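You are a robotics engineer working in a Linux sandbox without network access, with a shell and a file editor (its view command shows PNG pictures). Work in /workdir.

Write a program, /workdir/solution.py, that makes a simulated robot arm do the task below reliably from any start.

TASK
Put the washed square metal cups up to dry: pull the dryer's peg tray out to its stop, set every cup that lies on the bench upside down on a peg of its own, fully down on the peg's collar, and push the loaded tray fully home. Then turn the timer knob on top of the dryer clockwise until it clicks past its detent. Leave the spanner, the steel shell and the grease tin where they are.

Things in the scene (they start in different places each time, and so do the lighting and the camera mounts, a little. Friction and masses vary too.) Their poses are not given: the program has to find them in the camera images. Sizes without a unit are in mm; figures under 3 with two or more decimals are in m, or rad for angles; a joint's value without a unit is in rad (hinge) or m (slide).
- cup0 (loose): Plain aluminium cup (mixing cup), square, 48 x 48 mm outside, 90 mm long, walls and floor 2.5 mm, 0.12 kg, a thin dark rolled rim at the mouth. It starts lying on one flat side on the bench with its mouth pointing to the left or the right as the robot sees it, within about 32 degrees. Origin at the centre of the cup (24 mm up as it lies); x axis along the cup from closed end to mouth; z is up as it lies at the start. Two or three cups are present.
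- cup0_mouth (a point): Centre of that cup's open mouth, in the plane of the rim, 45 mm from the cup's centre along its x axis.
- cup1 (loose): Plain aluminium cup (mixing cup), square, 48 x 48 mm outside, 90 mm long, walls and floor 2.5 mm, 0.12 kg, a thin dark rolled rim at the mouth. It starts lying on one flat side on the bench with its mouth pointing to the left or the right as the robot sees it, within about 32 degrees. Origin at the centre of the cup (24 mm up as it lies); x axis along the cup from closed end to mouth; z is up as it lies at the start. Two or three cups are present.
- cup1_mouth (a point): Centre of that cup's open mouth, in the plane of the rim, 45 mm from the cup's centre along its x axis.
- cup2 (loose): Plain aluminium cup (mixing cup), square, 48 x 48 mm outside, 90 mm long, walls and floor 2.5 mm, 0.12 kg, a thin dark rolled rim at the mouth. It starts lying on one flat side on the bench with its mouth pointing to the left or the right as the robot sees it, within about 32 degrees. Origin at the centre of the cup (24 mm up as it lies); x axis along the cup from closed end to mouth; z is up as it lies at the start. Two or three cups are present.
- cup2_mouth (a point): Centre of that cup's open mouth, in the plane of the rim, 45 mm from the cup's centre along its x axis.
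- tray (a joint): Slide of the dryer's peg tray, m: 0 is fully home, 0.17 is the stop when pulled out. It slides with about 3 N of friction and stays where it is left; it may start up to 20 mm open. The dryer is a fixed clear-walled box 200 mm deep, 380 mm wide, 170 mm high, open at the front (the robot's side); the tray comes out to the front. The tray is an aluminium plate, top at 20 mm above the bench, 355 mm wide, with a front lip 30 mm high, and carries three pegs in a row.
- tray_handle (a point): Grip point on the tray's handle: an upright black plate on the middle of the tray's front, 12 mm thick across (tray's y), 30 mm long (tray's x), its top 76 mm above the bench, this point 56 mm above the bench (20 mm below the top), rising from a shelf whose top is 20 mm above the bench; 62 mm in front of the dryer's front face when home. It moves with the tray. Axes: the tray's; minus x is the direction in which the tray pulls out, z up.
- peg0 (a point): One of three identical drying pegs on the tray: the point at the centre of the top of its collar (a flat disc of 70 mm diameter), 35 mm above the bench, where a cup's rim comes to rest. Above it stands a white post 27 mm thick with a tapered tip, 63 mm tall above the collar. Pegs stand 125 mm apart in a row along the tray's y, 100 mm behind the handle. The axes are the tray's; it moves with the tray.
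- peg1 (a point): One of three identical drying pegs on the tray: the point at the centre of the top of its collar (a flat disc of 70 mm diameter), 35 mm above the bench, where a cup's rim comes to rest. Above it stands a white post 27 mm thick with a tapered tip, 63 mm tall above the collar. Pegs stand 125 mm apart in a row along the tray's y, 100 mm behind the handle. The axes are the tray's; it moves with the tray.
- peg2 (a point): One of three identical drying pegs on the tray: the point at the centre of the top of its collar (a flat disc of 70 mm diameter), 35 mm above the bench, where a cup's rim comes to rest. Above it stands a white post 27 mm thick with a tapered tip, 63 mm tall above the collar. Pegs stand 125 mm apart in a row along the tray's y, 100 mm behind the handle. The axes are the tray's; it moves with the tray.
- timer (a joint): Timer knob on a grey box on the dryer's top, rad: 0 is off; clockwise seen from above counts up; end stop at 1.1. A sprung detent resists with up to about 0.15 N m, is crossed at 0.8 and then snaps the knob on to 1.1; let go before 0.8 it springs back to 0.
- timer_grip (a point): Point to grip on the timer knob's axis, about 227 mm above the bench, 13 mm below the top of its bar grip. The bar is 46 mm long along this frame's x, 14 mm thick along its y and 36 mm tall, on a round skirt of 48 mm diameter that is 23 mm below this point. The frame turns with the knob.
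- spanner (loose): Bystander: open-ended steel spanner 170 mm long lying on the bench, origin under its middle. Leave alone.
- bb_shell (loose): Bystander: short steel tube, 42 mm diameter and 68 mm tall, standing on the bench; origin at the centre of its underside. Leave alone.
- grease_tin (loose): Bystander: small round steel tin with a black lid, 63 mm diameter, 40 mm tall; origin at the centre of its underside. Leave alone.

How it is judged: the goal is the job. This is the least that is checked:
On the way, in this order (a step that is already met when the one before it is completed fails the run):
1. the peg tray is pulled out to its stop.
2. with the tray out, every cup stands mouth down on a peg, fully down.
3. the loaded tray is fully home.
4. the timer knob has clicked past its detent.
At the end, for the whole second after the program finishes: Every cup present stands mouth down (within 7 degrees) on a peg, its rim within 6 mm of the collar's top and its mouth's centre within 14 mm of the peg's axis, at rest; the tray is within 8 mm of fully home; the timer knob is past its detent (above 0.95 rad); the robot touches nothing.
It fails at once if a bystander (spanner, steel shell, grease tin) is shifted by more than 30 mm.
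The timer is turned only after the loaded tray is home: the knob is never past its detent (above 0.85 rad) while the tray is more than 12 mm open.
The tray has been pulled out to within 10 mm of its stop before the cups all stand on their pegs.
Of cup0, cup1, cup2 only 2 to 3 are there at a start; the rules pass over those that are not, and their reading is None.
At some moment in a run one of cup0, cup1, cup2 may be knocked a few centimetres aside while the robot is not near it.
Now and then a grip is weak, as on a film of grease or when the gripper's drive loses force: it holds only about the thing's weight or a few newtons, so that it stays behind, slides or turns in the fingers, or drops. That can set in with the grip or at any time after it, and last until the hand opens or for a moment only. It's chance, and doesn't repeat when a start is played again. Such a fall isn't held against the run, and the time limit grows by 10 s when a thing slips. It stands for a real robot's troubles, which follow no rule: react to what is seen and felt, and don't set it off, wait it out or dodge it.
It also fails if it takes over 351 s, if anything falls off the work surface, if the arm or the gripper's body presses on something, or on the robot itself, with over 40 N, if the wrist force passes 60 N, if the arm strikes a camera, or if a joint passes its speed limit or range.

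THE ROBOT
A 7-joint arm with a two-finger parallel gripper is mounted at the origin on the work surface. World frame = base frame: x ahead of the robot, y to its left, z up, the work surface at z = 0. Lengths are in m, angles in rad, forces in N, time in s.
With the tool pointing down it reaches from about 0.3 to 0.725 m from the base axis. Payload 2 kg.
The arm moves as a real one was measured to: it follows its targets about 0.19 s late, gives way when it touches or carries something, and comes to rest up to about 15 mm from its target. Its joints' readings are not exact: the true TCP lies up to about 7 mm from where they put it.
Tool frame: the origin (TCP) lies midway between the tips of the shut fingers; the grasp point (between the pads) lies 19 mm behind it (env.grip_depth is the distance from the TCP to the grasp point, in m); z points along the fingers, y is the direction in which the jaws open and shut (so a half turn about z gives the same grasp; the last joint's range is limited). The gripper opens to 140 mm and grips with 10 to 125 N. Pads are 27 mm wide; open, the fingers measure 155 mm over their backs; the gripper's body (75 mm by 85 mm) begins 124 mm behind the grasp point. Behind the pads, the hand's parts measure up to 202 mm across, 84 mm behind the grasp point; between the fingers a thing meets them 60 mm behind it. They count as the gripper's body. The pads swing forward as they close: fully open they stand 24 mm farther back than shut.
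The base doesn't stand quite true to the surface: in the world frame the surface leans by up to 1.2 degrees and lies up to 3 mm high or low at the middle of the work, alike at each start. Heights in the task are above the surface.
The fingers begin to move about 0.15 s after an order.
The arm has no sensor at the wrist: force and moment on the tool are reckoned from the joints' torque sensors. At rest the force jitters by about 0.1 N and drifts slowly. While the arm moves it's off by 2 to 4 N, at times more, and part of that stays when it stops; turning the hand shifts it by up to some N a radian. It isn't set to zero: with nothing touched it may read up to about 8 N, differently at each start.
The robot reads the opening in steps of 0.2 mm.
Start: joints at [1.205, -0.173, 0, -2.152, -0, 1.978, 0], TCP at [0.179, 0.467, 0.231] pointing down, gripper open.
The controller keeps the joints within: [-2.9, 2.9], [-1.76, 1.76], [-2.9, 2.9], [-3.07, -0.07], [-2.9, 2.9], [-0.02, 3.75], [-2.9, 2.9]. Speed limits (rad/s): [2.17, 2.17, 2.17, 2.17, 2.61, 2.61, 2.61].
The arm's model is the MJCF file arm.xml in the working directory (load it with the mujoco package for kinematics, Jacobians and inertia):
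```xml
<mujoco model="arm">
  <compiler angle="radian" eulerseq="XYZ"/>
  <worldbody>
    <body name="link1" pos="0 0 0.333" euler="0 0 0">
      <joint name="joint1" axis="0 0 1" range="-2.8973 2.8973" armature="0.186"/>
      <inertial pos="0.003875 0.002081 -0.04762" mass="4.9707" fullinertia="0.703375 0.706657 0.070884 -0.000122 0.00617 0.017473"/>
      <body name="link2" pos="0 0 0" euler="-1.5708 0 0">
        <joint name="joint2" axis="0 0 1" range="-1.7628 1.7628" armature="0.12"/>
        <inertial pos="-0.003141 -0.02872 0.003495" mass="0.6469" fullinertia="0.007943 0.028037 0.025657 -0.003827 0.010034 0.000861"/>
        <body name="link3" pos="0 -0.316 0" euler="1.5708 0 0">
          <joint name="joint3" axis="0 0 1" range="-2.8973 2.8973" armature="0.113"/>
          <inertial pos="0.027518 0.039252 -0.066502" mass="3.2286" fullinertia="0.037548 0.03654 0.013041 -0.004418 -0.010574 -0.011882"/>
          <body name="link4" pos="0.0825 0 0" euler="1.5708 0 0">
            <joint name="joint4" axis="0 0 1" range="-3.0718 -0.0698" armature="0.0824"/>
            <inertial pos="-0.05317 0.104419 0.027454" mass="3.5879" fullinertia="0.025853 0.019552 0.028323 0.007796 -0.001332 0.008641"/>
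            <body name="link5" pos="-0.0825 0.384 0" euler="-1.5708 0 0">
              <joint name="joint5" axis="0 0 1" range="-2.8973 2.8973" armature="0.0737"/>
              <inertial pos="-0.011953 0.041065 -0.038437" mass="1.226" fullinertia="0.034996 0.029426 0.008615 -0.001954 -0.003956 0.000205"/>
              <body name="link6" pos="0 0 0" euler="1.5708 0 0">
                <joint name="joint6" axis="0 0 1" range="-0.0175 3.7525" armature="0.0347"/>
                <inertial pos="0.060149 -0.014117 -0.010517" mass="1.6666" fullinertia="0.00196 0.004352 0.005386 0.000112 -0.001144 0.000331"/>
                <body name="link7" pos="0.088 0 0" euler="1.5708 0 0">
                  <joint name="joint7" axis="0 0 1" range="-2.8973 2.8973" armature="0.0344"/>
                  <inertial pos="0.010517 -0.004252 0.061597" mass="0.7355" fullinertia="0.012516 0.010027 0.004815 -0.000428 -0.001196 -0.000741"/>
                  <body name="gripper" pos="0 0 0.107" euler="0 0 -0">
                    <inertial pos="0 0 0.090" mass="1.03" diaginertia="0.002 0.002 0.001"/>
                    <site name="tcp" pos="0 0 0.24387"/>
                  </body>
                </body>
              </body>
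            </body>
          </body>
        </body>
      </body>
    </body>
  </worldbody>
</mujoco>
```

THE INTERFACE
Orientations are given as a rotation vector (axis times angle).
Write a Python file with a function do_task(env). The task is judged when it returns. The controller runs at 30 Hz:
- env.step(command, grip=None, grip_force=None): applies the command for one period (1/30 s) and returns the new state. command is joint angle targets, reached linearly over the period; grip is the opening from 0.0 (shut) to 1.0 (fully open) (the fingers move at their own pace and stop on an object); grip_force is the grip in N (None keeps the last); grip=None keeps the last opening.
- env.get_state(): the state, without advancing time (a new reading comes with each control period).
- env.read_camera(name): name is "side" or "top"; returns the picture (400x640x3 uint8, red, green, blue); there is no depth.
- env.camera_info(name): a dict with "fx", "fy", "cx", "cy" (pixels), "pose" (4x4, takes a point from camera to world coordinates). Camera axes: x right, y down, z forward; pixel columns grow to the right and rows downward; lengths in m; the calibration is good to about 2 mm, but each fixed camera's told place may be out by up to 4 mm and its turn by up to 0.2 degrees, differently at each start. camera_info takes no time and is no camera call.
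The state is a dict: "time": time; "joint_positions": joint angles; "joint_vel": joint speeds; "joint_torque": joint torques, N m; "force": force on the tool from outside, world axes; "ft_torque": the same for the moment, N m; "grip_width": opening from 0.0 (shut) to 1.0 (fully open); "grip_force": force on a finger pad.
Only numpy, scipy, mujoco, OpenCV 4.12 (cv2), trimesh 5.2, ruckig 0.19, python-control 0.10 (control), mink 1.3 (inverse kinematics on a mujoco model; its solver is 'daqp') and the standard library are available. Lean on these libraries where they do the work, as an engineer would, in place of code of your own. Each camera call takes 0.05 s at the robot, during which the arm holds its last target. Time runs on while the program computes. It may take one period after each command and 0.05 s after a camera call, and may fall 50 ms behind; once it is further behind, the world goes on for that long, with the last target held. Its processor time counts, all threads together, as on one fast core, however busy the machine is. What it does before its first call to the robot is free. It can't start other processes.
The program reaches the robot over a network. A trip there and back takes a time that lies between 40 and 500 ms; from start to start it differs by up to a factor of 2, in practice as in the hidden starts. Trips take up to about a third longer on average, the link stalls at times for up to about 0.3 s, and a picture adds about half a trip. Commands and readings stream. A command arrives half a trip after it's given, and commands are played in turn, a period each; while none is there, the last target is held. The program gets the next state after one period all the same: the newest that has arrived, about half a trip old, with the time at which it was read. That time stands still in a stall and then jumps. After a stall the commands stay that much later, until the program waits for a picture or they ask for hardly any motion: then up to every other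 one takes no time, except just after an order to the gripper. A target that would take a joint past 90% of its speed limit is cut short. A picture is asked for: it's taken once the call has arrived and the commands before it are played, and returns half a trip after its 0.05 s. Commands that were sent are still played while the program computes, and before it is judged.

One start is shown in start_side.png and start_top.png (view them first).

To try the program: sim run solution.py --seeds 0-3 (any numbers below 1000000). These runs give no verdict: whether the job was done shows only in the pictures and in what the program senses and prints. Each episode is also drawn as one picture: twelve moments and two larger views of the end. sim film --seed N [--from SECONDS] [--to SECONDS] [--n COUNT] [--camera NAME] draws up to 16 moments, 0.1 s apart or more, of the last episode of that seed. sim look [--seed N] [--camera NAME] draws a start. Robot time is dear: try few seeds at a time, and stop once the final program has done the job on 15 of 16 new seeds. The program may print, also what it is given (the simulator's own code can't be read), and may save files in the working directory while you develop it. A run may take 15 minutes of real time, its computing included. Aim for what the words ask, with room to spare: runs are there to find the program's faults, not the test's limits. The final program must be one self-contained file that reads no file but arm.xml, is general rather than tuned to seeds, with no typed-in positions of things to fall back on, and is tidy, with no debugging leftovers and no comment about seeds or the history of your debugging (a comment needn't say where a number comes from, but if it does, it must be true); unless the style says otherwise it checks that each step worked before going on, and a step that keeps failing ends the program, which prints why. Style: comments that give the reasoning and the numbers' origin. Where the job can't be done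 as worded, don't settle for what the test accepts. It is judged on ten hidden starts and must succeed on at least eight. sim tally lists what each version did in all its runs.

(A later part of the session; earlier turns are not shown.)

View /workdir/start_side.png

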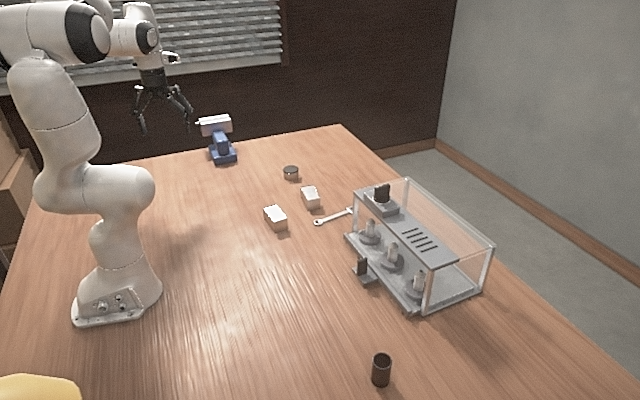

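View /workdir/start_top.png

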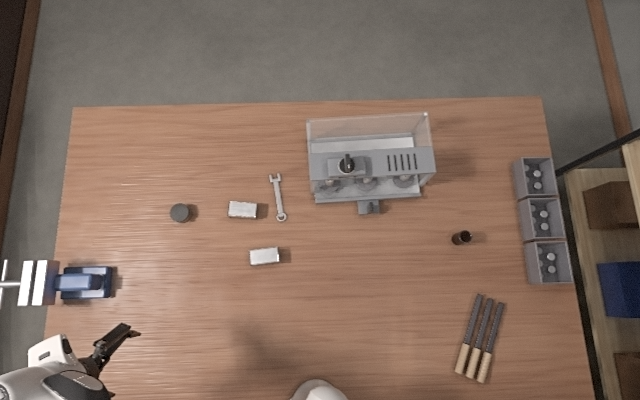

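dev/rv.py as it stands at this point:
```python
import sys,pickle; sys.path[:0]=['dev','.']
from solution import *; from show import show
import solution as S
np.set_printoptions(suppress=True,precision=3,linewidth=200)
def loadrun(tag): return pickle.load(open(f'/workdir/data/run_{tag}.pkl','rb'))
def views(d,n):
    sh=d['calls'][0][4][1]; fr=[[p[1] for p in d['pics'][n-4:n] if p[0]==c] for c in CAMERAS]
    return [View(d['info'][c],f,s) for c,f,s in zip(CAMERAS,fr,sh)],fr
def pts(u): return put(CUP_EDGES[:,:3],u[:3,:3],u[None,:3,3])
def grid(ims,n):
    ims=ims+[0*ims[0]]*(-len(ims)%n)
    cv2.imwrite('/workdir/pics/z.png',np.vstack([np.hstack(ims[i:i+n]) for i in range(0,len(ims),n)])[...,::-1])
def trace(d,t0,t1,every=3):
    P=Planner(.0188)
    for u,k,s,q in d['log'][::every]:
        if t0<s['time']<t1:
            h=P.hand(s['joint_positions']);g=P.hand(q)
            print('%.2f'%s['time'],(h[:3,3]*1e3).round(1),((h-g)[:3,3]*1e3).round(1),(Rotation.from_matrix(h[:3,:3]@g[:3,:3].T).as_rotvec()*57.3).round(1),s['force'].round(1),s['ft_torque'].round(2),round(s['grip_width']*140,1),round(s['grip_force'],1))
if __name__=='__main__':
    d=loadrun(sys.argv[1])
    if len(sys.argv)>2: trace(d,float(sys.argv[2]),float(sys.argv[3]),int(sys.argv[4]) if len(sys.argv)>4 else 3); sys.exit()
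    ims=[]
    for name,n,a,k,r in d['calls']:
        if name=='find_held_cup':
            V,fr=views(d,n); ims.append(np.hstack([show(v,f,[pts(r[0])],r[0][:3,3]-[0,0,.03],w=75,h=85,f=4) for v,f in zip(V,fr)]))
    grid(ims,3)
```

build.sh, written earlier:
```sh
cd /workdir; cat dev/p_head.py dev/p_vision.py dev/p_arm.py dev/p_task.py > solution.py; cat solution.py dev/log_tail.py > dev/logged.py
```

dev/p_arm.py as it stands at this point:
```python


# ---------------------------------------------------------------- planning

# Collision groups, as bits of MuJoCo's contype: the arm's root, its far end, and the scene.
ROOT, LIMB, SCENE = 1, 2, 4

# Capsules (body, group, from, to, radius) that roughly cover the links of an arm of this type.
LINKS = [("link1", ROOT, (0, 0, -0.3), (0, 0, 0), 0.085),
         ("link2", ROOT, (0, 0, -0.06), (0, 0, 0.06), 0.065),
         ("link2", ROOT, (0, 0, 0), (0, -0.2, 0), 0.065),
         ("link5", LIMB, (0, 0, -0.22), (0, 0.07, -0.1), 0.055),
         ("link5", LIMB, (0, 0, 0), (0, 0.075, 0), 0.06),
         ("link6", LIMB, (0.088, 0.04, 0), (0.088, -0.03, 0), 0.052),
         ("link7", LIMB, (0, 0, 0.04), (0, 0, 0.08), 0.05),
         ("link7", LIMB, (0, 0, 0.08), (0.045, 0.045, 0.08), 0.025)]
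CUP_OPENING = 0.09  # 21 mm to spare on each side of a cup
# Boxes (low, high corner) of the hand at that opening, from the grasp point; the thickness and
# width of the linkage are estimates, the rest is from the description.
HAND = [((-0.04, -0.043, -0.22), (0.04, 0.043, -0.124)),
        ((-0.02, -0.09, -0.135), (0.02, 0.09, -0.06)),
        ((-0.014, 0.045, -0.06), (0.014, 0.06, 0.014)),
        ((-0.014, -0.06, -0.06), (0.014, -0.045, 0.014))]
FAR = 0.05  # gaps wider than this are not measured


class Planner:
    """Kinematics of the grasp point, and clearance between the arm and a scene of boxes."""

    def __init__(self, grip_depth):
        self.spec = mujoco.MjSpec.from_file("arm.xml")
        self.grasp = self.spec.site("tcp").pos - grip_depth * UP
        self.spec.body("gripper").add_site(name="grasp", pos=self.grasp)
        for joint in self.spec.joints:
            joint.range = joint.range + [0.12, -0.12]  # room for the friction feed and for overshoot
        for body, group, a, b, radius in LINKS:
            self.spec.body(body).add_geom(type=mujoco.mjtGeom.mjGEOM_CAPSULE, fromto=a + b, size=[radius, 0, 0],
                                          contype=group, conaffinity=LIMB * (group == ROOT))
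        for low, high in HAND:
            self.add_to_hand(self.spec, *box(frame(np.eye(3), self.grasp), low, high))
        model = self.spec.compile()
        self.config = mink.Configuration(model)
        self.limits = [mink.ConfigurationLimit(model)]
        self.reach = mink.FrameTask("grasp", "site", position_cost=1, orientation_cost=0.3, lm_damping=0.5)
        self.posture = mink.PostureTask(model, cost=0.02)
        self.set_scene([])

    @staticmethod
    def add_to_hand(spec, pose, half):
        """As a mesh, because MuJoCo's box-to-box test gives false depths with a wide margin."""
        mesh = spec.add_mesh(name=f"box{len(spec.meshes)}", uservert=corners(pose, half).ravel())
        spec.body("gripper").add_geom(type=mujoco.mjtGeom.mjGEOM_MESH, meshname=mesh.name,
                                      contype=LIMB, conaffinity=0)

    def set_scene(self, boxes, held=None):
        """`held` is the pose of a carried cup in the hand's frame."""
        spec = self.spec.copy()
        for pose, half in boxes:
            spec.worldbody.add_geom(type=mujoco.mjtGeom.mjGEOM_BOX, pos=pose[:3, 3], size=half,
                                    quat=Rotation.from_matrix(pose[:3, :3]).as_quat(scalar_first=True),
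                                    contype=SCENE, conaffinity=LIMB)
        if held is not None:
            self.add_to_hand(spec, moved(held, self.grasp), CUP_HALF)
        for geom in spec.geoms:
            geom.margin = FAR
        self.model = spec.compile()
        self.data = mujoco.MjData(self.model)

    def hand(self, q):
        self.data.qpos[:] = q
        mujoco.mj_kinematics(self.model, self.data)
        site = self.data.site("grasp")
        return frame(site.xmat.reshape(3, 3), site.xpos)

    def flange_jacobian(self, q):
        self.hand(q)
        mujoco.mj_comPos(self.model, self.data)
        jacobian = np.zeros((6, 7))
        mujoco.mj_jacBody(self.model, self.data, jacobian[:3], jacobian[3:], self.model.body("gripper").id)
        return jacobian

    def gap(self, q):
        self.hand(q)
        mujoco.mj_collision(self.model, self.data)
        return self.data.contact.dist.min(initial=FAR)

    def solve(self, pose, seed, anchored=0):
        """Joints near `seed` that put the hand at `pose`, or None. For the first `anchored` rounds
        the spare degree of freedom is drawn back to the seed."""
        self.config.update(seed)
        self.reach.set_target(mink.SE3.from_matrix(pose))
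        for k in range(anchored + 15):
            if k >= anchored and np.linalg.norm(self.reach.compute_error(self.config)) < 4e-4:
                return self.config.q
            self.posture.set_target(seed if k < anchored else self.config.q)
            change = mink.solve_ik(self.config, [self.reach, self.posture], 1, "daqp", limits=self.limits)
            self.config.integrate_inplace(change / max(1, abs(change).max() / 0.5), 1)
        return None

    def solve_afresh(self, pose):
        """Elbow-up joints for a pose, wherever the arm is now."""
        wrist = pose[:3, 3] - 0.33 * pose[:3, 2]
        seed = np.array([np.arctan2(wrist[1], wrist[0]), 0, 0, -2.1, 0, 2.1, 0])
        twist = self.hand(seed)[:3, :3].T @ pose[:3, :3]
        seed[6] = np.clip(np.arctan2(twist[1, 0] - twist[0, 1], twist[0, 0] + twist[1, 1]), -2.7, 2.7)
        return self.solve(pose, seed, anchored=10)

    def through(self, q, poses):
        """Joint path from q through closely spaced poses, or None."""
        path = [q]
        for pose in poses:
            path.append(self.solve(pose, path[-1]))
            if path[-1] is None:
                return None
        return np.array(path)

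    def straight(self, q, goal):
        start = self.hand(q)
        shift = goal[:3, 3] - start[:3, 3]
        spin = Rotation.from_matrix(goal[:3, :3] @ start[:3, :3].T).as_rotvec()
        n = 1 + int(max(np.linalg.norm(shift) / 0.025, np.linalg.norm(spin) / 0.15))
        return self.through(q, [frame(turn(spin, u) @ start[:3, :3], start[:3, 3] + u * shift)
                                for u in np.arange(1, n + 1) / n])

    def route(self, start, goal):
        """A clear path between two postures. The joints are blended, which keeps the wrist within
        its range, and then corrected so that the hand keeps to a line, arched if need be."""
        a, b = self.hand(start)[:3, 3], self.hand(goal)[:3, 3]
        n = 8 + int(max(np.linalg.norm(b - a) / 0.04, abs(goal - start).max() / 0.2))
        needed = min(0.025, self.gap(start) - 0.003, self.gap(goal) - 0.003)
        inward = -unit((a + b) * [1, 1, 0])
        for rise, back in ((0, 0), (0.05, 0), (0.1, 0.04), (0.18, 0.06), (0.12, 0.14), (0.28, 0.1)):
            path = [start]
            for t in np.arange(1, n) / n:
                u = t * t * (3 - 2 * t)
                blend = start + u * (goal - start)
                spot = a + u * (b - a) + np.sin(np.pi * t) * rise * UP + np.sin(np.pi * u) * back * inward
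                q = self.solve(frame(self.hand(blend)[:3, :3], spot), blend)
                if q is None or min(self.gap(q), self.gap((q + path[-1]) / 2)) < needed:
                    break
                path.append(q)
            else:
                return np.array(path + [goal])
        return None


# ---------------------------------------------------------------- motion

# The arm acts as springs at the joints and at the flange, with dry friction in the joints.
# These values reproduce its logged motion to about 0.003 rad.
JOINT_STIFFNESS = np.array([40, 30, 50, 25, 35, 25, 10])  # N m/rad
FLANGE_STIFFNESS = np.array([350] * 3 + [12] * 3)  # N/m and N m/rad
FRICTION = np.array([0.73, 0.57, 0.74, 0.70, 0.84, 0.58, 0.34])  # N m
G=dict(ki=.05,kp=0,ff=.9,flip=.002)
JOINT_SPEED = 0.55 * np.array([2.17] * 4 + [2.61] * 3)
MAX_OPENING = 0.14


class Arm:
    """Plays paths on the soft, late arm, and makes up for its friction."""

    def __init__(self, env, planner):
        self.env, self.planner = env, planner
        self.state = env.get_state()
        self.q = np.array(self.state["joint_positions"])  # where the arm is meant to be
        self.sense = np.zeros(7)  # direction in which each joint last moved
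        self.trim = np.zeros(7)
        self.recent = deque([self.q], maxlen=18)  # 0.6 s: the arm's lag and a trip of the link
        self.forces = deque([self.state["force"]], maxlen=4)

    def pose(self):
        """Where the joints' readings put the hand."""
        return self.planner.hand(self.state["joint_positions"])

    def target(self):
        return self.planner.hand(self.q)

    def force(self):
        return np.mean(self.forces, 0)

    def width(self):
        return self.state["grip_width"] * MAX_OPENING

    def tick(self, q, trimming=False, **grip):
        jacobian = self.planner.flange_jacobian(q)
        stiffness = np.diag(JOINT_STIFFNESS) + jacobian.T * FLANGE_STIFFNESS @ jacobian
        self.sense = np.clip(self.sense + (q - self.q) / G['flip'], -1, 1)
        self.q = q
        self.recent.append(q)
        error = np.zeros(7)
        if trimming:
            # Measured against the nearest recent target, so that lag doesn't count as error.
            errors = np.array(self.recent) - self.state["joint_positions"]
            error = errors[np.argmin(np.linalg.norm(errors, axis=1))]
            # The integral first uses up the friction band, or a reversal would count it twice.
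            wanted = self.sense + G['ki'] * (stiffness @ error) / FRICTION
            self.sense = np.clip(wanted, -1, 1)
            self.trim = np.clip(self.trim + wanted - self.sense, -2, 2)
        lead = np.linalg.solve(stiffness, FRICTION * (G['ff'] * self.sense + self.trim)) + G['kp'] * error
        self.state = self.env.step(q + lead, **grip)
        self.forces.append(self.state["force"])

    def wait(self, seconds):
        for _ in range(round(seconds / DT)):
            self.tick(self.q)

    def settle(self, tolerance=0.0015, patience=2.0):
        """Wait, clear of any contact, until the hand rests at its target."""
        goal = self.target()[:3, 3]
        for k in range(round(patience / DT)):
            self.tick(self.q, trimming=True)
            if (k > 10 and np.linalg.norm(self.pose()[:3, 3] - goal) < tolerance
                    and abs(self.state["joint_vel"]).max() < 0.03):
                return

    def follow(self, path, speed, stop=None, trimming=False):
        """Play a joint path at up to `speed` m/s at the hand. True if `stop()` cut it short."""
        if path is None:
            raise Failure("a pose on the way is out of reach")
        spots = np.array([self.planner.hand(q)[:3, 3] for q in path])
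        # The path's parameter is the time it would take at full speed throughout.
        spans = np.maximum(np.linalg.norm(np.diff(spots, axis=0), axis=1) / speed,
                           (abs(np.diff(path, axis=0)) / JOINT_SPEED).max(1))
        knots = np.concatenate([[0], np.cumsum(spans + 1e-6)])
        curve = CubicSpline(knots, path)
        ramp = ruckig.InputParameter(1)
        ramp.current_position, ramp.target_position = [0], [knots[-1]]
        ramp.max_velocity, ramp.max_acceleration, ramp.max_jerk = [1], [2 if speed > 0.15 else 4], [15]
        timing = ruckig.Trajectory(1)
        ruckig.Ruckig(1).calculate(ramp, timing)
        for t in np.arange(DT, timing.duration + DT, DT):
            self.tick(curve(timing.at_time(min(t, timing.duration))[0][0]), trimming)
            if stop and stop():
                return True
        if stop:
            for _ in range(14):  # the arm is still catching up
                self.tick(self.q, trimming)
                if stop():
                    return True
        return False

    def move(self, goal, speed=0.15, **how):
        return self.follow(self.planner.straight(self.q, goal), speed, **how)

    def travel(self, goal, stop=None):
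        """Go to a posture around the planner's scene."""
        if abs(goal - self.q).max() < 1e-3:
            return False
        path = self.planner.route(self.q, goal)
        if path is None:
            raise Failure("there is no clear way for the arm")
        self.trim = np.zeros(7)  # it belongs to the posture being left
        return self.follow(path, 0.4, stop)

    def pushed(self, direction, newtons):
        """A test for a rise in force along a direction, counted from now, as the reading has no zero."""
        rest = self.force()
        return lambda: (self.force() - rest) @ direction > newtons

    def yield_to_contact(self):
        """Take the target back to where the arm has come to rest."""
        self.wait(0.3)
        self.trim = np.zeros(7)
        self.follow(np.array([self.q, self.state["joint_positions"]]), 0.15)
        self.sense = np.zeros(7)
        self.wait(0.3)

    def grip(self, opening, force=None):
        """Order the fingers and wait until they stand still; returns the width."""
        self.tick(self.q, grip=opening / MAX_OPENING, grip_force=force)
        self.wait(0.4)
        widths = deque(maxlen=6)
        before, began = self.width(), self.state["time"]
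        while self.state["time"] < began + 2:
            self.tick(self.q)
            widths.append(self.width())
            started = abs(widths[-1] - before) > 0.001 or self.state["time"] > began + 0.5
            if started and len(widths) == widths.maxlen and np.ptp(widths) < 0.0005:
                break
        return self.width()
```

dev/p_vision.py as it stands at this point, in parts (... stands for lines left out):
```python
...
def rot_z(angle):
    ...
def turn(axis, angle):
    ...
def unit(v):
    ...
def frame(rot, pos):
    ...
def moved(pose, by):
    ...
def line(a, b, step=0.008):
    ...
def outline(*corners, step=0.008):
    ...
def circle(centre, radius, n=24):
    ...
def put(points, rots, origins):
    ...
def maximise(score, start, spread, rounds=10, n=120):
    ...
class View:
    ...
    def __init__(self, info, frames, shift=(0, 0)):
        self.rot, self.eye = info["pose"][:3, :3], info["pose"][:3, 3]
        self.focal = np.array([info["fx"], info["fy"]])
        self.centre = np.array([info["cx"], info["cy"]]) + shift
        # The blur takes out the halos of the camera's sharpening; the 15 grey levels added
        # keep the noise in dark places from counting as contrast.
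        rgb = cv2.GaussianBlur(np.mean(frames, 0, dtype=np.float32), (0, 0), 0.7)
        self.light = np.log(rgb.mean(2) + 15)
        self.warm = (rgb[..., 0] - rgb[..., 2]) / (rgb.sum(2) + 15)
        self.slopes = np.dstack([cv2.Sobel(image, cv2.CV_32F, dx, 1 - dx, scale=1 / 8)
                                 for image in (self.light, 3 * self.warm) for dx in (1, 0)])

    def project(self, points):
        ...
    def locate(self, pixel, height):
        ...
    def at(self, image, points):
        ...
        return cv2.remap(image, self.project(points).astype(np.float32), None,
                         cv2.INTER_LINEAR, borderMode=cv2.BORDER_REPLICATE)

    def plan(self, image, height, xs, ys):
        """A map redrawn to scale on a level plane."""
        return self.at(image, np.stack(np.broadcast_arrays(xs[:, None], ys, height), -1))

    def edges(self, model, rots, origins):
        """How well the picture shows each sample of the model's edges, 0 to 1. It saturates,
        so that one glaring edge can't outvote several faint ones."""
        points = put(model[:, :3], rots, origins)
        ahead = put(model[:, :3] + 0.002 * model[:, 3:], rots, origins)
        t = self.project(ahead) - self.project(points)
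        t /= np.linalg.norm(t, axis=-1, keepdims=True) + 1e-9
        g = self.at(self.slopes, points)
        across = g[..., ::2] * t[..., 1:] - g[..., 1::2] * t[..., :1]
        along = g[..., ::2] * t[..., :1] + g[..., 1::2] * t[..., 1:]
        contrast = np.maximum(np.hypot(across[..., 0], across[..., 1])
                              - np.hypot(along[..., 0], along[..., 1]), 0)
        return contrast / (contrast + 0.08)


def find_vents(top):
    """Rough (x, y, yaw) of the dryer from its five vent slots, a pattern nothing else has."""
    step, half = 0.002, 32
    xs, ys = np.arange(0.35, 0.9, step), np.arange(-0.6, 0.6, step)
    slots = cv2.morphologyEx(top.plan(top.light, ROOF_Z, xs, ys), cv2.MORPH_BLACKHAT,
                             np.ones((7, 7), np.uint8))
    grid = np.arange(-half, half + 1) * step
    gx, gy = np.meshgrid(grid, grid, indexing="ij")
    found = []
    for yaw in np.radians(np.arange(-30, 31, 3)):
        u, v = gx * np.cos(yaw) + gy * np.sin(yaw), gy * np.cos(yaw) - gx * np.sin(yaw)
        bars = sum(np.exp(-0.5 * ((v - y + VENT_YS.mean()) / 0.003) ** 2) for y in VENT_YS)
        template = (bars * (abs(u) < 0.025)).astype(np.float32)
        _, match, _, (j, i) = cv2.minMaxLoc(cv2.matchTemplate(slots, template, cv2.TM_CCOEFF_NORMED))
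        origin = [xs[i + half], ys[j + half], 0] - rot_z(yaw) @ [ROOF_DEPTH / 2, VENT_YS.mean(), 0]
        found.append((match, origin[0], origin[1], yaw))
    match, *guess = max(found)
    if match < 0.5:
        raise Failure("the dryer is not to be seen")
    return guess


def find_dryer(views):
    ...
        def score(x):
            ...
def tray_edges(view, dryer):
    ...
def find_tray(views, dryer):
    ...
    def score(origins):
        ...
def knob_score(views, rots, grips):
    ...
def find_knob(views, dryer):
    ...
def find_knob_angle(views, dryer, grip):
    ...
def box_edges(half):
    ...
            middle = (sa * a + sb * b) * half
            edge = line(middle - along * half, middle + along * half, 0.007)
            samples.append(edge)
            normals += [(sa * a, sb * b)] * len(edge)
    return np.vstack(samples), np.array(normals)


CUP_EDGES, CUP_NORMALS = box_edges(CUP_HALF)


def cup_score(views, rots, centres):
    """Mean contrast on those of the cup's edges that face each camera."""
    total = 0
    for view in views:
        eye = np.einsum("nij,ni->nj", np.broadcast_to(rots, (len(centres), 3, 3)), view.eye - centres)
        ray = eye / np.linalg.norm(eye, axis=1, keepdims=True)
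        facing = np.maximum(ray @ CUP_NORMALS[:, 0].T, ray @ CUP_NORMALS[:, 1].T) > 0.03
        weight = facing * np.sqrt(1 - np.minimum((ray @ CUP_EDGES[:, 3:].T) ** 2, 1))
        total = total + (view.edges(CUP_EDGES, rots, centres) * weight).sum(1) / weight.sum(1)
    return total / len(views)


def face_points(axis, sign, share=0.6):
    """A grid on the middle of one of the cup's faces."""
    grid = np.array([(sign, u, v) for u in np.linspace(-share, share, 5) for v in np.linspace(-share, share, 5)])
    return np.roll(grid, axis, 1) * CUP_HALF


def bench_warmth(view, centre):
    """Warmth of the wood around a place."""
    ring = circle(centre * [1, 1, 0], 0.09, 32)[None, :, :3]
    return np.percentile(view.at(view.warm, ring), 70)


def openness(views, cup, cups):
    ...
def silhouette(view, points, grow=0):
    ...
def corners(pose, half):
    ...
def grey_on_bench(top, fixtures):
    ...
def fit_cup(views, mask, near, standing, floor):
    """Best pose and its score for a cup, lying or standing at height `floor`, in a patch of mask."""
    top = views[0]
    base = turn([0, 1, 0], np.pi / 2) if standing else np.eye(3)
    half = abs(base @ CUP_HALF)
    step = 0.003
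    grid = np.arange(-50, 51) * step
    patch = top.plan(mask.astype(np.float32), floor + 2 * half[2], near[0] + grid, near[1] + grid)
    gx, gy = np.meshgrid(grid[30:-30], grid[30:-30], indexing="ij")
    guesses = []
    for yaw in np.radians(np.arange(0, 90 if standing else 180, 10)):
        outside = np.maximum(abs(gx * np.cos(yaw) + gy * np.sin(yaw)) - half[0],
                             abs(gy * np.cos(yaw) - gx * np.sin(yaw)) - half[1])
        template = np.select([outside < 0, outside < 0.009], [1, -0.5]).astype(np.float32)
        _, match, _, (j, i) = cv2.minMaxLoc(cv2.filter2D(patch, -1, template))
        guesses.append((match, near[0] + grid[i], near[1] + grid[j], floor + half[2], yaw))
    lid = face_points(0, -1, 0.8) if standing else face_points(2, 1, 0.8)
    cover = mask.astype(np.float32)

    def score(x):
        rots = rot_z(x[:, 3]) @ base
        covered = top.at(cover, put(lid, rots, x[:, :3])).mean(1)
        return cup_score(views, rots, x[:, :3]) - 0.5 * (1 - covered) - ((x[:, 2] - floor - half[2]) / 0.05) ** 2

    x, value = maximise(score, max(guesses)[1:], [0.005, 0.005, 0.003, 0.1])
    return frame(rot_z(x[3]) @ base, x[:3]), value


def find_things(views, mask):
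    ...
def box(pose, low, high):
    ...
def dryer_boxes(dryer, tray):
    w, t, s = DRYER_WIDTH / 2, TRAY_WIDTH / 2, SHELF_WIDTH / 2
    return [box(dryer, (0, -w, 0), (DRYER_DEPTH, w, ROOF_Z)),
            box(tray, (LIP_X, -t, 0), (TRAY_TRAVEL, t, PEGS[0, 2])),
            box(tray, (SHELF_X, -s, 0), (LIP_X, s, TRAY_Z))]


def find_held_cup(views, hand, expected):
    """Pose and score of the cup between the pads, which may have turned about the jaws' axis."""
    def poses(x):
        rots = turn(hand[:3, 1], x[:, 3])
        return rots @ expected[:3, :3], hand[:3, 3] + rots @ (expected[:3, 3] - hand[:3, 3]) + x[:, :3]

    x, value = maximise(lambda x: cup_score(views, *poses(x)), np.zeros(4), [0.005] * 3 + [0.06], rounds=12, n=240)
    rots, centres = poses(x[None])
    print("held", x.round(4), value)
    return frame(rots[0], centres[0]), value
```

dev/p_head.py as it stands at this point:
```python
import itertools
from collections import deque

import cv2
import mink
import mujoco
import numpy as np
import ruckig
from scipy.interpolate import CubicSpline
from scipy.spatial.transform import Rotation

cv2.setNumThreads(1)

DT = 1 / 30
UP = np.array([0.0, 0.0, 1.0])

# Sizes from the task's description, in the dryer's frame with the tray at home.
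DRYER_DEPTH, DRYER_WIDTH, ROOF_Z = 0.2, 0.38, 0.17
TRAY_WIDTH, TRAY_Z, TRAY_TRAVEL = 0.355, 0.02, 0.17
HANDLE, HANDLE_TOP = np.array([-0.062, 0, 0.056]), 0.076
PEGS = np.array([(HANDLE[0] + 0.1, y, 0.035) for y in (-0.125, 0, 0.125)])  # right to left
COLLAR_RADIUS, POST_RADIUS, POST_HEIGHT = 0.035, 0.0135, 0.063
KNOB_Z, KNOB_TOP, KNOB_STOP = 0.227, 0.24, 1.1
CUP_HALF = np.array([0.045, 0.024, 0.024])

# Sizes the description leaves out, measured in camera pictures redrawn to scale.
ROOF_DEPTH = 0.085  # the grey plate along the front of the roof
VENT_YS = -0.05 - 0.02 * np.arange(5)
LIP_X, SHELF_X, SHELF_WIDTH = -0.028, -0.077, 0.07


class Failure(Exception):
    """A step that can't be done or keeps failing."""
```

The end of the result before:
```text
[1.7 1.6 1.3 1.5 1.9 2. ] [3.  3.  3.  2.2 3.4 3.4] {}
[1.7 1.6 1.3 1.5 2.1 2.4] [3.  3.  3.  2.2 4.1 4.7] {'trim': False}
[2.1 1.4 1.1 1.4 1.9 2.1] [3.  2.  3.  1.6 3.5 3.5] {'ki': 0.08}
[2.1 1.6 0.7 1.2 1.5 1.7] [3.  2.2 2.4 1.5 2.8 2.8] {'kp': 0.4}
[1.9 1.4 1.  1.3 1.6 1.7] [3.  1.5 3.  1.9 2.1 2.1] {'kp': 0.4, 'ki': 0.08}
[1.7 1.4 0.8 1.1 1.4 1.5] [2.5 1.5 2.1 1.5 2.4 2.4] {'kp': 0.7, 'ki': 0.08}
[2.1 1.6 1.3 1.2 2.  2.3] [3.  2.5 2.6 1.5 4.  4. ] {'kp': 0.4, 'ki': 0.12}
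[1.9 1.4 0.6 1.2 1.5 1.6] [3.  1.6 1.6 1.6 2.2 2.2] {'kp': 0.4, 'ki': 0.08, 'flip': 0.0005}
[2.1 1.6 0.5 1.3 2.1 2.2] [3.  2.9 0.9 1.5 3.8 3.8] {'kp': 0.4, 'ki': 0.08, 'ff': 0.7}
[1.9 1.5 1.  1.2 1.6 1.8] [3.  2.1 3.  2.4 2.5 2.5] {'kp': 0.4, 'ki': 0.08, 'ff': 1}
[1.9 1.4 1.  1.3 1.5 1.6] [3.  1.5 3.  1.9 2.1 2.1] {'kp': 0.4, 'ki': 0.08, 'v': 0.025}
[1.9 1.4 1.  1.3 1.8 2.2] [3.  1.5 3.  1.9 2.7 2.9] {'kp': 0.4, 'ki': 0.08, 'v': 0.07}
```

```bash
cd /workdir; python - <<'E'
s=open('dev/p_arm.py').read()
s=s.replace("G=dict(ki=.05,kp=0,ff=.9,flip=.002)\n","").replace("G['flip']","0.001").replace("G['ki']","0.07").replace("G['ff']","0.9").replace("G['kp']","0.5")
s=s.replace('''            # Measured against the nearest recent target, so that lag doesn't count as error.
''','''            # Measured against the nearest recent target, so that lag doesn't count as error.
            # The gains were chosen on a model of the arm with the link's delay.
''')
a=s.index('    def yield_to_contact');b=s.index('    def grip(')
s=s[:a]+'''    def relax(self):
        """Ease the target back to where the arm rests, so that it stops pressing on things."""
        self.wait(0.3)
        start, rest = self.q, self.state["joint_positions"]
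        for u in np.arange(1, 11) / 10:
            self.q = start + u * (rest - start)
            self.sense, self.trim = (1 - u) * self.sense, (1 - u) * self.trim
            self.tick(self.q)
        self.wait(0.2)

    def order_grip(self, opening):
        self.tick(self.q, grip=opening / MAX_OPENING, grip_force=GRIP_FORCE)

'''+s[b:]
s=s.replace('''    def grip(self, opening, force=None):''','''    def grip(self, opening):''').replace("        self.tick(self.q, grip=opening / MAX_OPENING, grip_force=force)\n","        self.order_grip(opening)\n")
s=s.replace("MAX_OPENING = 0.14\n","MAX_OPENING = 0.14\nGRIP_FORCE = 50  # N: 40 times a cup's weight\n")
a=s.index('CUP_OPENING =');b=s.index('FAR =')
s=s[:a]+s[b:]
s=s.replace('''class Planner:''','''def hand_boxes(opening):
    """Corners of the body, the linkage and the two fingers, from the grasp point. The linkage is
    202 mm across when fully open; how it narrows, and its thickness, are estimates."""
    pad, linkage = opening / 2, 0.066 + opening / 4
    return [((-0.04, -0.043, -0.22), (0.04, 0.043, -0.124)),
            ((-0.02, -linkage, -0.135), (0.02, linkage, -0.06)),
            ((-0.014, pad, -0.06), (0.014, pad + 0.012, 0.016)),
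            ((-0.014, -pad - 0.012, -0.06), (0.014, -pad, 0.016))]


class Planner:''')
s=s.replace("not measured\n\n\n\n","not measured\n\n\n")
s=s.replace('''        for low, high in HAND:
            self.add_to_hand(self.spec, *box(frame(np.eye(3), self.grasp), low, high))
''','')
s=s.replace("self.set_scene([])","self.set_scene([], 0)").replace("def set_scene(self, boxes, held=None):","def set_scene(self, boxes, opening, held=None):")
s=s.replace('''        if held is not None:
''','''        for low, high in hand_boxes(opening):
            self.add_to_hand(spec, *box(frame(np.eye(3), self.grasp), low, high))
        if held is not None:
''')
s=s.replace('''    def route(self''','''    def choose(self, q, options):
        """The best of several (penalty, poses), the poses being joined by straight moves:
        (poses, joints at the first), or None if none is both in reach and clear."""
        best, lowest = None, np.inf
        for penalty, poses in sorted(options, key=lambda option: option[0]):
            if penalty >= lowest:
                break
            first = self.solve_afresh(poses[0])
            path = None if first is None else [first]
            for pose in poses[1:]:
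                leg = None if path is None else self.straight(path[-1], pose)
                path = None if leg is None else np.vstack([path, leg])
            if path is None:
                continue
            gap = min(map(self.gap, path))
            # Prefer 15 mm of room, little travel, and a last joint far from the end of its range.
            cost = penalty + 60 * max(0, 0.015 - gap) + 0.05 * (abs(first - q).max() + 2 * abs(first[6]))
            if gap > 0.001 and cost < lowest:
                best, lowest = (poses, first), cost
        return best

    def route(self''')
open('dev/p_arm.py','w').write(s)

s=open('dev/p_vision.py').read()
a=s.index('def find_held_cup')
s=s[:a]+'''def best_of(score, samples, spread, keep):
    """Refine the `keep` best of many rough samples and return the winner with its score."""
    values = np.concatenate([score(part) for part in np.array_split(samples, len(samples) // 500 + 1)])
    return max((maximise(score, x, spread, rounds=12) for x in samples[np.argsort(-values)[:keep]]),
               key=lambda fit: fit[1])


def find_held_cup(views, hand, expected):
    """Pose and score of the cup in the fingers. The pads keep it square to them, but it may have
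    slid between them or turned about the jaws' axis."""
    rot = hand[:3, :3]

    def poses(x):
        return turn(rot[:, 1], x[:, 3]) @ expected[:3, :3], expected[:3, 3] + x[:, :3] @ rot.T

    def score(x):
        return cup_score(views, *poses(x))

    x, value = maximise(score, np.zeros(4), [0.005, 0.004, 0.005, 0.05], rounds=12, n=240)
    samples = np.random.default_rng(0).uniform(-1, 1, (12000, 4)) * [0.05, 0.006, 0.05, np.pi / 2]
    rots, centres = poses(samples)
    pad = np.einsum("nij,ni->nj", rots, hand[:3, 3] - centres)
    slipped, rival = best_of(score, samples[(abs(pad) < CUP_HALF + 0.012).all(1)], [0.004, 0.003, 0.004, 0.08], 5)
    print("held", x.round(3), round(value,2), slipped.round(3), round(rival,2))
    if rival > value + 0.03:
        x, value = slipped, rival
    rots, centres = poses(x[None])
    return frame(rots[0], centres[0]), value


def find_seated_cup(views, peg):
    """Pose and score of a cup standing on a peg's collar; the post leaves it 8 mm of play."""
    centre = peg + CUP_HALF[0] * UP

    def score(x):
        stray = np.maximum(abs(x[:, :3]) - [0.011, 0.011, 0.004], 0).sum(1)
        return cup_score(views, rot_z(x[:, 3]) @ MOUTH_DOWN, centre + x[:, :3]) - 30 * stray

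    samples = np.random.default_rng(0).uniform(-1, 1, (800, 4)) * [0.009, 0.009, 0.002, np.pi / 4]
    x, value = best_of(score, samples, [0.002, 0.002, 0.002, 0.08], 1)
    return frame(rot_z(x[3]) @ MOUTH_DOWN, centre + x[:3]), value
'''
s=s.replace("CUP_EDGES, CUP_NORMALS = box_edges(CUP_HALF)\n","CUP_EDGES, CUP_NORMALS = box_edges(CUP_HALF)\nMOUTH_DOWN = turn([0, 1, 0], np.pi / 2)\n").replace("base = turn([0, 1, 0], np.pi / 2) if","base = MOUTH_DOWN if")
open('dev/p_vision.py','w').write(s)
E
sh dev/build.sh
cat > dev/t4.py <<'E'
import sys,time; sys.path[:0]=['dev','.']
from rv import *
d=loadrun('86482'); prev=None
for name,n,a,k,r in d['calls']:
    V,fr=views(d,n)
    if name=='find_tray':
        T=r[0]; t=time.process_time()
        F=[find_seated_cup(V,T[:3,:3]@p+T[:3,3]) for p in PEGS]
        print(T[:3,3],np.array([f[1] for f in F]),[((f[0][:3,3]-T[:3,:3]@p-T[:3,3])*1e3).round() for f,p in zip(F,PEGS)],round(time.process_time()-t,2),[np.median(v.light) for v in V])
    if name=='find_held_cup':
        t=time.process_time(); find_held_cup(V,a[0],a[1]); 
        for ang,sh in((.5,.01),(-.9,-.02)):
            h=a[0]; e=frame(turn(h[:3,1],ang)@r[0][:3,:3],r[0][:3,3]+sh*h[:3,0]); find_held_cup(V,h,e)
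        print((time.process_time()-t)/3)
E
python dev/t4.py
```

```text
[ 0.649 -0.22  -0.004] [0.207 0.15  0.167] [array([ 2.,  2., 48.]), array([-0., -6., 44.]), array([ 7., -9., 46.])] 0.37 [np.float32(4.9103537), np.float32(4.85316)]
[ 0.481 -0.223 -0.003] [0.203 0.206 0.223] [array([-7.,  5., 41.]), array([-11.,  -5.,  43.]), array([-11.,  -6.,  48.])] 0.36 [np.float32(4.8980703), np.float32(4.84132)]
held [-0.012  0.002  0.002 -0.074] 0.46 [ 0.008  0.007 -0.052  0.868] 0.46
held [-0.001  0.001  0.004 -0.178] 0.39 [ 0.01   0.006 -0.054  0.441] 0.46
held [ 0.009 -0.006 -0.    -0.115] 0.31 [ 0.039  0.006 -0.053 -1.328] 0.46
0.960510749
held [-0.003 -0.002 -0.    -0.021] 0.5 [-0.003 -0.002 -0.    -0.02 ] 0.5
held [-0.008 -0.001 -0.001 -0.188] 0.36 [ 0.004  0.004 -0.048  0.613] 0.46
held [ 0.002 -0.008 -0.002 -0.095] 0.31 [ 0.02  -0.    -0.     0.899] 0.5
0.9634803193333331
[ 0.482 -0.223 -0.002] [0.421 0.206 0.226] [array([-7.,  5., 45.]), array([-11.,  -5.,  43.]), array([-11.,  -6.,  48.])] 0.38 [np.float32(4.899353), np.float32(4.843596)]
held [-0.007  0.001  0.001 -0.001] 0.47 [-0.007  0.001  0.001 -0.002] 0.46
held [-0.011  0.    -0.002 -0.182] 0.37 [-0.011 -0.     0.    -0.493] 0.46
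held [-0.015 -0.008 -0.006 -0.188] 0.31 [ 0.02 -0.    0.    0.9 ] 0.47
0.9917792270000003
held [ 0.001 -0.001 -0.    -0.035] 0.47 [ 0.001 -0.001  0.    -0.035] 0.47
held [-0.012  0.001 -0.001 -0.199] 0.36 [-0.01  0.   -0.   -0.5 ] 0.47
held [-0.015 -0.009 -0.005 -0.112] 0.29 [ 0.02  0.   -0.    0.9 ] 0.47
1.0085461953333337
[ 0.482 -0.223 -0.003] [0.418 0.332 0.229] [array([-7.,  5., 45.]), array([-3.,  3., 45.]), array([-10.,  -7.,  48.])] 0.39 [np.float32(4.9007683), np.float32(4.845499)]
held [-0.008 -0.    -0.     0.024] 0.48 [-0.008 -0.001  0.     0.025] 0.48
held [-0.014 -0.002 -0.005 -0.009] 0.41 [-0.011 -0.001  0.    -0.499] 0.48
held [-0.012 -0.008 -0.002 -0.073] 0.3 [ 0.019 -0.     0.     0.901] 0.48
1.014587882
held [0.001 0.    0.002 0.002] 0.48 [0.001 0.001 0.002 0.003] 0.48
held [-0.023 -0.001 -0.006  0.072] 0.4 [-0.01  0.   -0.   -0.5 ] 0.48
held [ 0.011 -0.004  0.003 -0.061] 0.28 [0.02 0.   0.   0.9 ] 0.48
1.0010949866666674
held [0.002 0.001 0.003 0.001] 0.47 [0.002 0.001 0.002 0.001] 0.47
held [-0.019 -0.    -0.006  0.032] 0.4 [-0.01 -0.   -0.   -0.5 ] 0.47
held [-0.009 -0.004  0.001 -0.072] 0.27 [ 0.02  0.   -0.    0.9 ] 0.47
0.9727543049999999
[ 0.482 -0.222 -0.004] [0.409 0.345 0.472] [array([-7.,  4., 46.]), array([-2.,  2., 46.]), array([ 6., -8., 47.])] 0.38 [np.float32(4.901725), np.float32(4.8448753)]
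[ 0.653 -0.22  -0.004] [0.301 0.254 0.301] [array([-6.,  3., 48.]), array([ 0.,  6., 44.]), array([ 6., -6., 47.])] 0.37 [np.float32(4.9136314), np.float32(4.857149)]
[ 0.653 -0.22  -0.004] [0.299 0.254 0.296] [array([-6.,  3., 48.]), array([ 1.,  7., 43.]), array([ 7., -5., 46.])] 0.37 [np.float32(4.912655), np.float32(4.856718)]
```

```bash
cd /workdir; python - <<'E'
s=open('dev/p_vision.py').read()
a=s.index('    def edges(self');b=s.index('def find_vents')
s=s[:a]+'''    def edges(self, model, rots, origins):
        """How well the picture shows each sample of a model's edges at n poses, 0 to 1. The measure
        saturates, so that one glaring edge can't outvote several faint ones."""
        local = (self.rot.T @ rots).astype(np.float32)
        offset = ((origins - self.eye) @ self.rot).astype(np.float32)
        model = model.T.astype(np.float32)
        x, y, z = np.moveaxis(local @ model[:3] + offset[..., None], -2, 0)
        dx, dy, dz = np.moveaxis(local @ model[3:], -2, 0)
        x, y = x / z, y / z
        tx, ty = dx - x * dz, dy - y * dz
        (fx, fy), (cx, cy) = self.focal.tolist(), self.centre.tolist()
        lx, ly, wx, wy = cv2.split(cv2.remap(self.slopes, x * fx + cx, y * fy + cy, cv2.INTER_LINEAR))
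        across = np.sqrt((lx * ty - ly * tx) ** 2 + (wx * ty - wy * tx) ** 2)
        along = np.sqrt((lx * tx + ly * ty) ** 2 + (wx * tx + wy * ty) ** 2)
        return saturate(np.maximum(across - along, 0) / np.sqrt(tx * tx + ty * ty + 1e-9))

    def displaced(self, by):
        """The same picture, as if all in it had moved."""
        view = copy.copy(self)
        view.eye = self.eye + by
        return view


def saturate(contrast):
    return contrast / (contrast + 0.08)


'''+s[b:]
s=s.replace('''for dx in (1, 0)])
''','''for dx in (1, 0)])
        self.busy = saturate(np.linalg.norm(self.slopes, axis=2))
''')
a=s.index('def cup_score');b=s.index('def bench_warmth')
s=s[:a]+'''def face_points(axis, sign, share=0.6, n=5):
    """A grid on the middle of one of the cup's faces."""
    steps = np.linspace(-share, share, n)
    return np.roll([(sign, u, v) for u in steps for v in steps], axis, 1) * CUP_HALF


CUP_FACES = np.vstack([face_points(axis, sign, 0.55, 3) for axis in range(3) for sign in (1, -1)])
CUP_FACE_NORMALS = np.repeat([sign * np.eye(3)[axis] for axis in range(3) for sign in (1, -1)], 9, axis=0)


def rays_to(view, rots, centres):
    """Direction to the camera in the frame of each of n poses."""
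    eye = ((view.eye - centres)[:, None] @ rots)[:, 0]
    return eye / np.linalg.norm(eye, axis=1, keepdims=True)


def cup_score(views, rots, centres, before=(None, None)):
    """Mean contrast on those of the cup's edges that face each camera. Edges that were already
    there in the views `before` don't count."""
    total = 0
    for view, old in zip(views, before):
        ray = rays_to(view, rots, centres)
        facing = np.maximum(ray @ CUP_NORMALS[:, 0].T, ray @ CUP_NORMALS[:, 1].T) > 0.03
        weight = facing * np.sqrt(1 - np.minimum((ray @ CUP_EDGES[:, 3:].T) ** 2, 1))
        seen = view.edges(CUP_EDGES, rots, centres)
        if old:
            seen = np.maximum(seen - old.edges(CUP_EDGES, rots, centres), 0)
        total = total + (seen * weight).sum(1) / weight.sum(1)
    return total / len(views)


def cup_clutter(views, rots, centres):
    """Mean contrast inside the cup's visible faces. It is low on a real cup, whose faces are plain."""
    total = 0
    for view in views:
        weight = np.maximum(rays_to(view, rots, centres) @ CUP_FACE_NORMALS.T, 0) ** 2
        total = total + (view.at(view.busy, put(CUP_FACES, rots, centres)) * weight).sum(1) / weight.sum(1)
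    return total / len(views)


'''+s[b:]
s=s.replace('''        return cup_score(views, *poses(x))
''','''        rots, centres = poses(x)
        # The cup reaches the pads, and stops short of the palm 60 mm behind them.
        pad = ((hand[:3, 3] - centres)[:, None] @ rots)[:, 0]
        depth = (hand[:3, 3] - centres) @ rot[:, 2] + abs(rot[:, 2] @ rots) @ CUP_HALF
        possible = (abs(pad) < CUP_HALF + 0.015).all(1) & (depth < 0.072)
        return cup_score(views, rots, centres) - 0.4 * cup_clutter(views, rots, centres) - ~possible
''')
s=s.replace('''    rots, centres = poses(samples)
    pad = np.einsum("nij,ni->nj", rots, hand[:3, 3] - centres)
    slipped, rival = best_of(score, samples[(abs(pad) < CUP_HALF + 0.012).all(1)], [0.004, 0.003, 0.004, 0.08], 5)
''','''    slipped, rival = best_of(score, samples, [0.004, 0.003, 0.004, 0.08], 5)
''').replace("(12000, 4)) * [0.05, 0.006, 0.05,","(10000, 4)) * [0.045, 0.005, 0.045,")
s=s.replace("def find_seated_cup(views, peg):","def find_seated_cup(views, peg, empty):").replace("centre + x[:, :3]) - 30","centre + x[:, :3], empty) - 30")
s+='''

def find_stray_cup(views, before, taken):
    """Pose and score of a cup that has come to rest, at any angle, since the views `before`.
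    For one that the wood doesn't set off: on the tray, or leaning on something."""
    changes = []
    for view, old in zip(views, before):
        change = np.hypot(view.light - old.light - np.median(view.light - old.light), 3 * (view.warm - old.warm))
        change = cv2.morphologyEx((cv2.blur(change, (3, 3)) > 0.09).astype(np.float32), cv2.MORPH_CLOSE, np.ones((7, 7)))
        changes.append(cv2.blur(change, (9, 9)))
    spots = np.mgrid[0.25:0.75:0.004, -0.55:0.55:0.004, 0.03:0.085:0.01].reshape(3, -1, 6).transpose(1, 2, 0)
    spots = spots[np.minimum(*(view.at(change, spots) for view, change in zip(views, changes))) > 0.7]
    for cup in taken:
        spots = spots[np.linalg.norm(spots[:, :2] - cup[:2, 3], axis=1) > 0.045]
    if len(spots) == 0:
        return None, 0
    rng = np.random.default_rng(0)
    n = 30000
    # Yaw, pitch and roll: most lie nearly flat, a fifth stand.
    angles = np.column_stack([rng.uniform(0, np.pi, n), rng.normal(0, 0.2, n) + np.pi / 2 * (rng.random(n) < 0.2),
                              rng.normal(0, 0.2, n)])

    def score(x):
        rots = Rotation.from_euler("ZYX", x[:, 3:]).as_matrix()
        return cup_score(views, rots, x[:, :3], before) - 0.2 * cup_clutter(views, rots, x[:, :3])

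    x, value = best_of(score, np.hstack([rng.choice(spots, n), angles]), [0.004] * 3 + [0.12] * 3, 12)
    return frame(Rotation.from_euler("ZYX", x[3:]).as_matrix(), x[:3]), value
'''
open('dev/p_vision.py','w').write(s)
E
sed -i 's/^import itertools/import copy\nimport itertools/' dev/p_head.py
sh dev/build.sh
sed -i 's/T=r\[0\]; t=/T=r[0]; prev=prev or (V if r[1]>.1 else None); t=/; s/+T\[:3,3\]) for p in PEGS/+T[:3,3],prev or V) for p in PEGS/' dev/t4.py; python dev/t4.py
```

```text
[ 0.649 -0.22  -0.004] [0. 0. 0.] [array([ 2., -4., 43.]), array([ 2., -4., 43.]), array([ 2., -4., 43.])] 0.14 [np.float32(4.9103537), np.float32(4.85316)]
[ 0.481 -0.223 -0.003] [0. 0. 0.] [array([ 2., -4., 43.]), array([ 2., -4., 43.]), array([ 2., -4., 43.])] 0.11 [np.float32(4.8980703), np.float32(4.84132)]
held [-0.013  0.001  0.002 -0.075] 0.38 [-0.013  0.001  0.003 -0.075] 0.38
held [ 0.006  0.003 -0.008 -0.177] 0.29 [-0.011 -0.     0.    -0.496] 0.38
held [ 0.007 -0.006  0.    -0.102] 0.19 [ 0.019 -0.     0.     0.904] 0.38
0.2937417306666666
held [-0.003 -0.002 -0.    -0.016] 0.43 [-0.003 -0.002 -0.    -0.016] 0.43
held [-0.007  0.001 -0.003  0.087] 0.25 [-0.01  -0.    -0.    -0.495] 0.43
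held [-0.001 -0.007  0.003 -0.012] 0.2 [ 0.02  -0.    -0.     0.906] 0.43
0.34103761033333324
[ 0.482 -0.223 -0.002] [0.322 0.033 0.012] [array([-6.,  6., 43.]), array([ -6., -11.,  41.]), array([-8., -5., 44.])] 0.12 [np.float32(4.899353), np.float32(4.843596)]
held [-0.007  0.001  0.001 -0.001] 0.4 [-0.007  0.001  0.001 -0.001] 0.4
held [-0.011  0.001 -0.    -0.201] 0.26 [-0.01  -0.     0.    -0.501] 0.4
held [-0.002 -0.003  0.005 -0.   ] 0.17 [ 0.02 -0.    0.    0.9 ] 0.4
0.33280948866666665
held [ 0.    -0.001  0.    -0.029] 0.4 [ 0.    -0.001  0.    -0.028] 0.4
held [-0.015 -0.    -0.001 -0.31 ] 0.32 [-0.01  -0.     0.    -0.494] 0.4
held [-0.003 -0.003  0.005  0.047] 0.17 [ 0.02  -0.     0.     0.906] 0.4
0.34763293766666664
[ 0.482 -0.223 -0.003] [0.321 0.243 0.032] [array([-6.,  6., 43.]), array([-3.,  3., 45.]), array([ 8.,  0., 41.])] 0.13 [np.float32(4.9007683), np.float32(4.845499)]
held [-0.006 -0.    -0.     0.005] 0.41 [-0.008 -0.001  0.     0.022] 0.42
held [-0.013 -0.002 -0.005  0.022] 0.3 [-0.01  -0.001  0.001 -0.501] 0.42
held [-0.013 -0.007 -0.002 -0.071] 0.21 [ 0.02  -0.001  0.001  0.899] 0.42
0.3312997799999999
held [0.001 0.    0.002 0.002] 0.42 [0.001 0.    0.002 0.   ] 0.42
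held [-0.021 -0.001 -0.006  0.039] 0.26 [-0.01  -0.     0.    -0.504] 0.42
held [ 0.01  -0.004  0.003 -0.055] 0.18 [ 0.02  -0.    -0.     0.897] 0.42
0.3133361976666669
held [0.002 0.001 0.003 0.   ] 0.41 [0.002 0.001 0.003 0.   ] 0.41
held [-0.015 -0.    -0.005  0.024] 0.26 [-0.01   0.    -0.    -0.501] 0.41
held [ 0.008 -0.001  0.004 -0.05 ] 0.16 [ 0.02  -0.    -0.     0.899] 0.41
0.3114370983333335
[ 0.482 -0.222 -0.004] [0.317 0.255 0.376] [array([-6.,  6., 43.]), array([-2.,  2., 46.]), array([ 7., -8., 47.])] 0.12 [np.float32(4.901725), np.float32(4.8448753)]
[ 0.653 -0.22  -0.004] [0.16  0.195 0.197] [array([-7.,  4., 46.]), array([ 1.,  7., 44.]), array([ 7., -4., 45.])] 0.13 [np.float32(4.9136314), np.float32(4.857149)]
[ 0.653 -0.22  -0.004] [0.161 0.196 0.2  ] [array([-7.,  5., 46.]), array([ 1.,  7., 44.]), array([ 7., -4., 44.])] 0.12 [np.float32(4.912655), np.float32(4.856718)]
```

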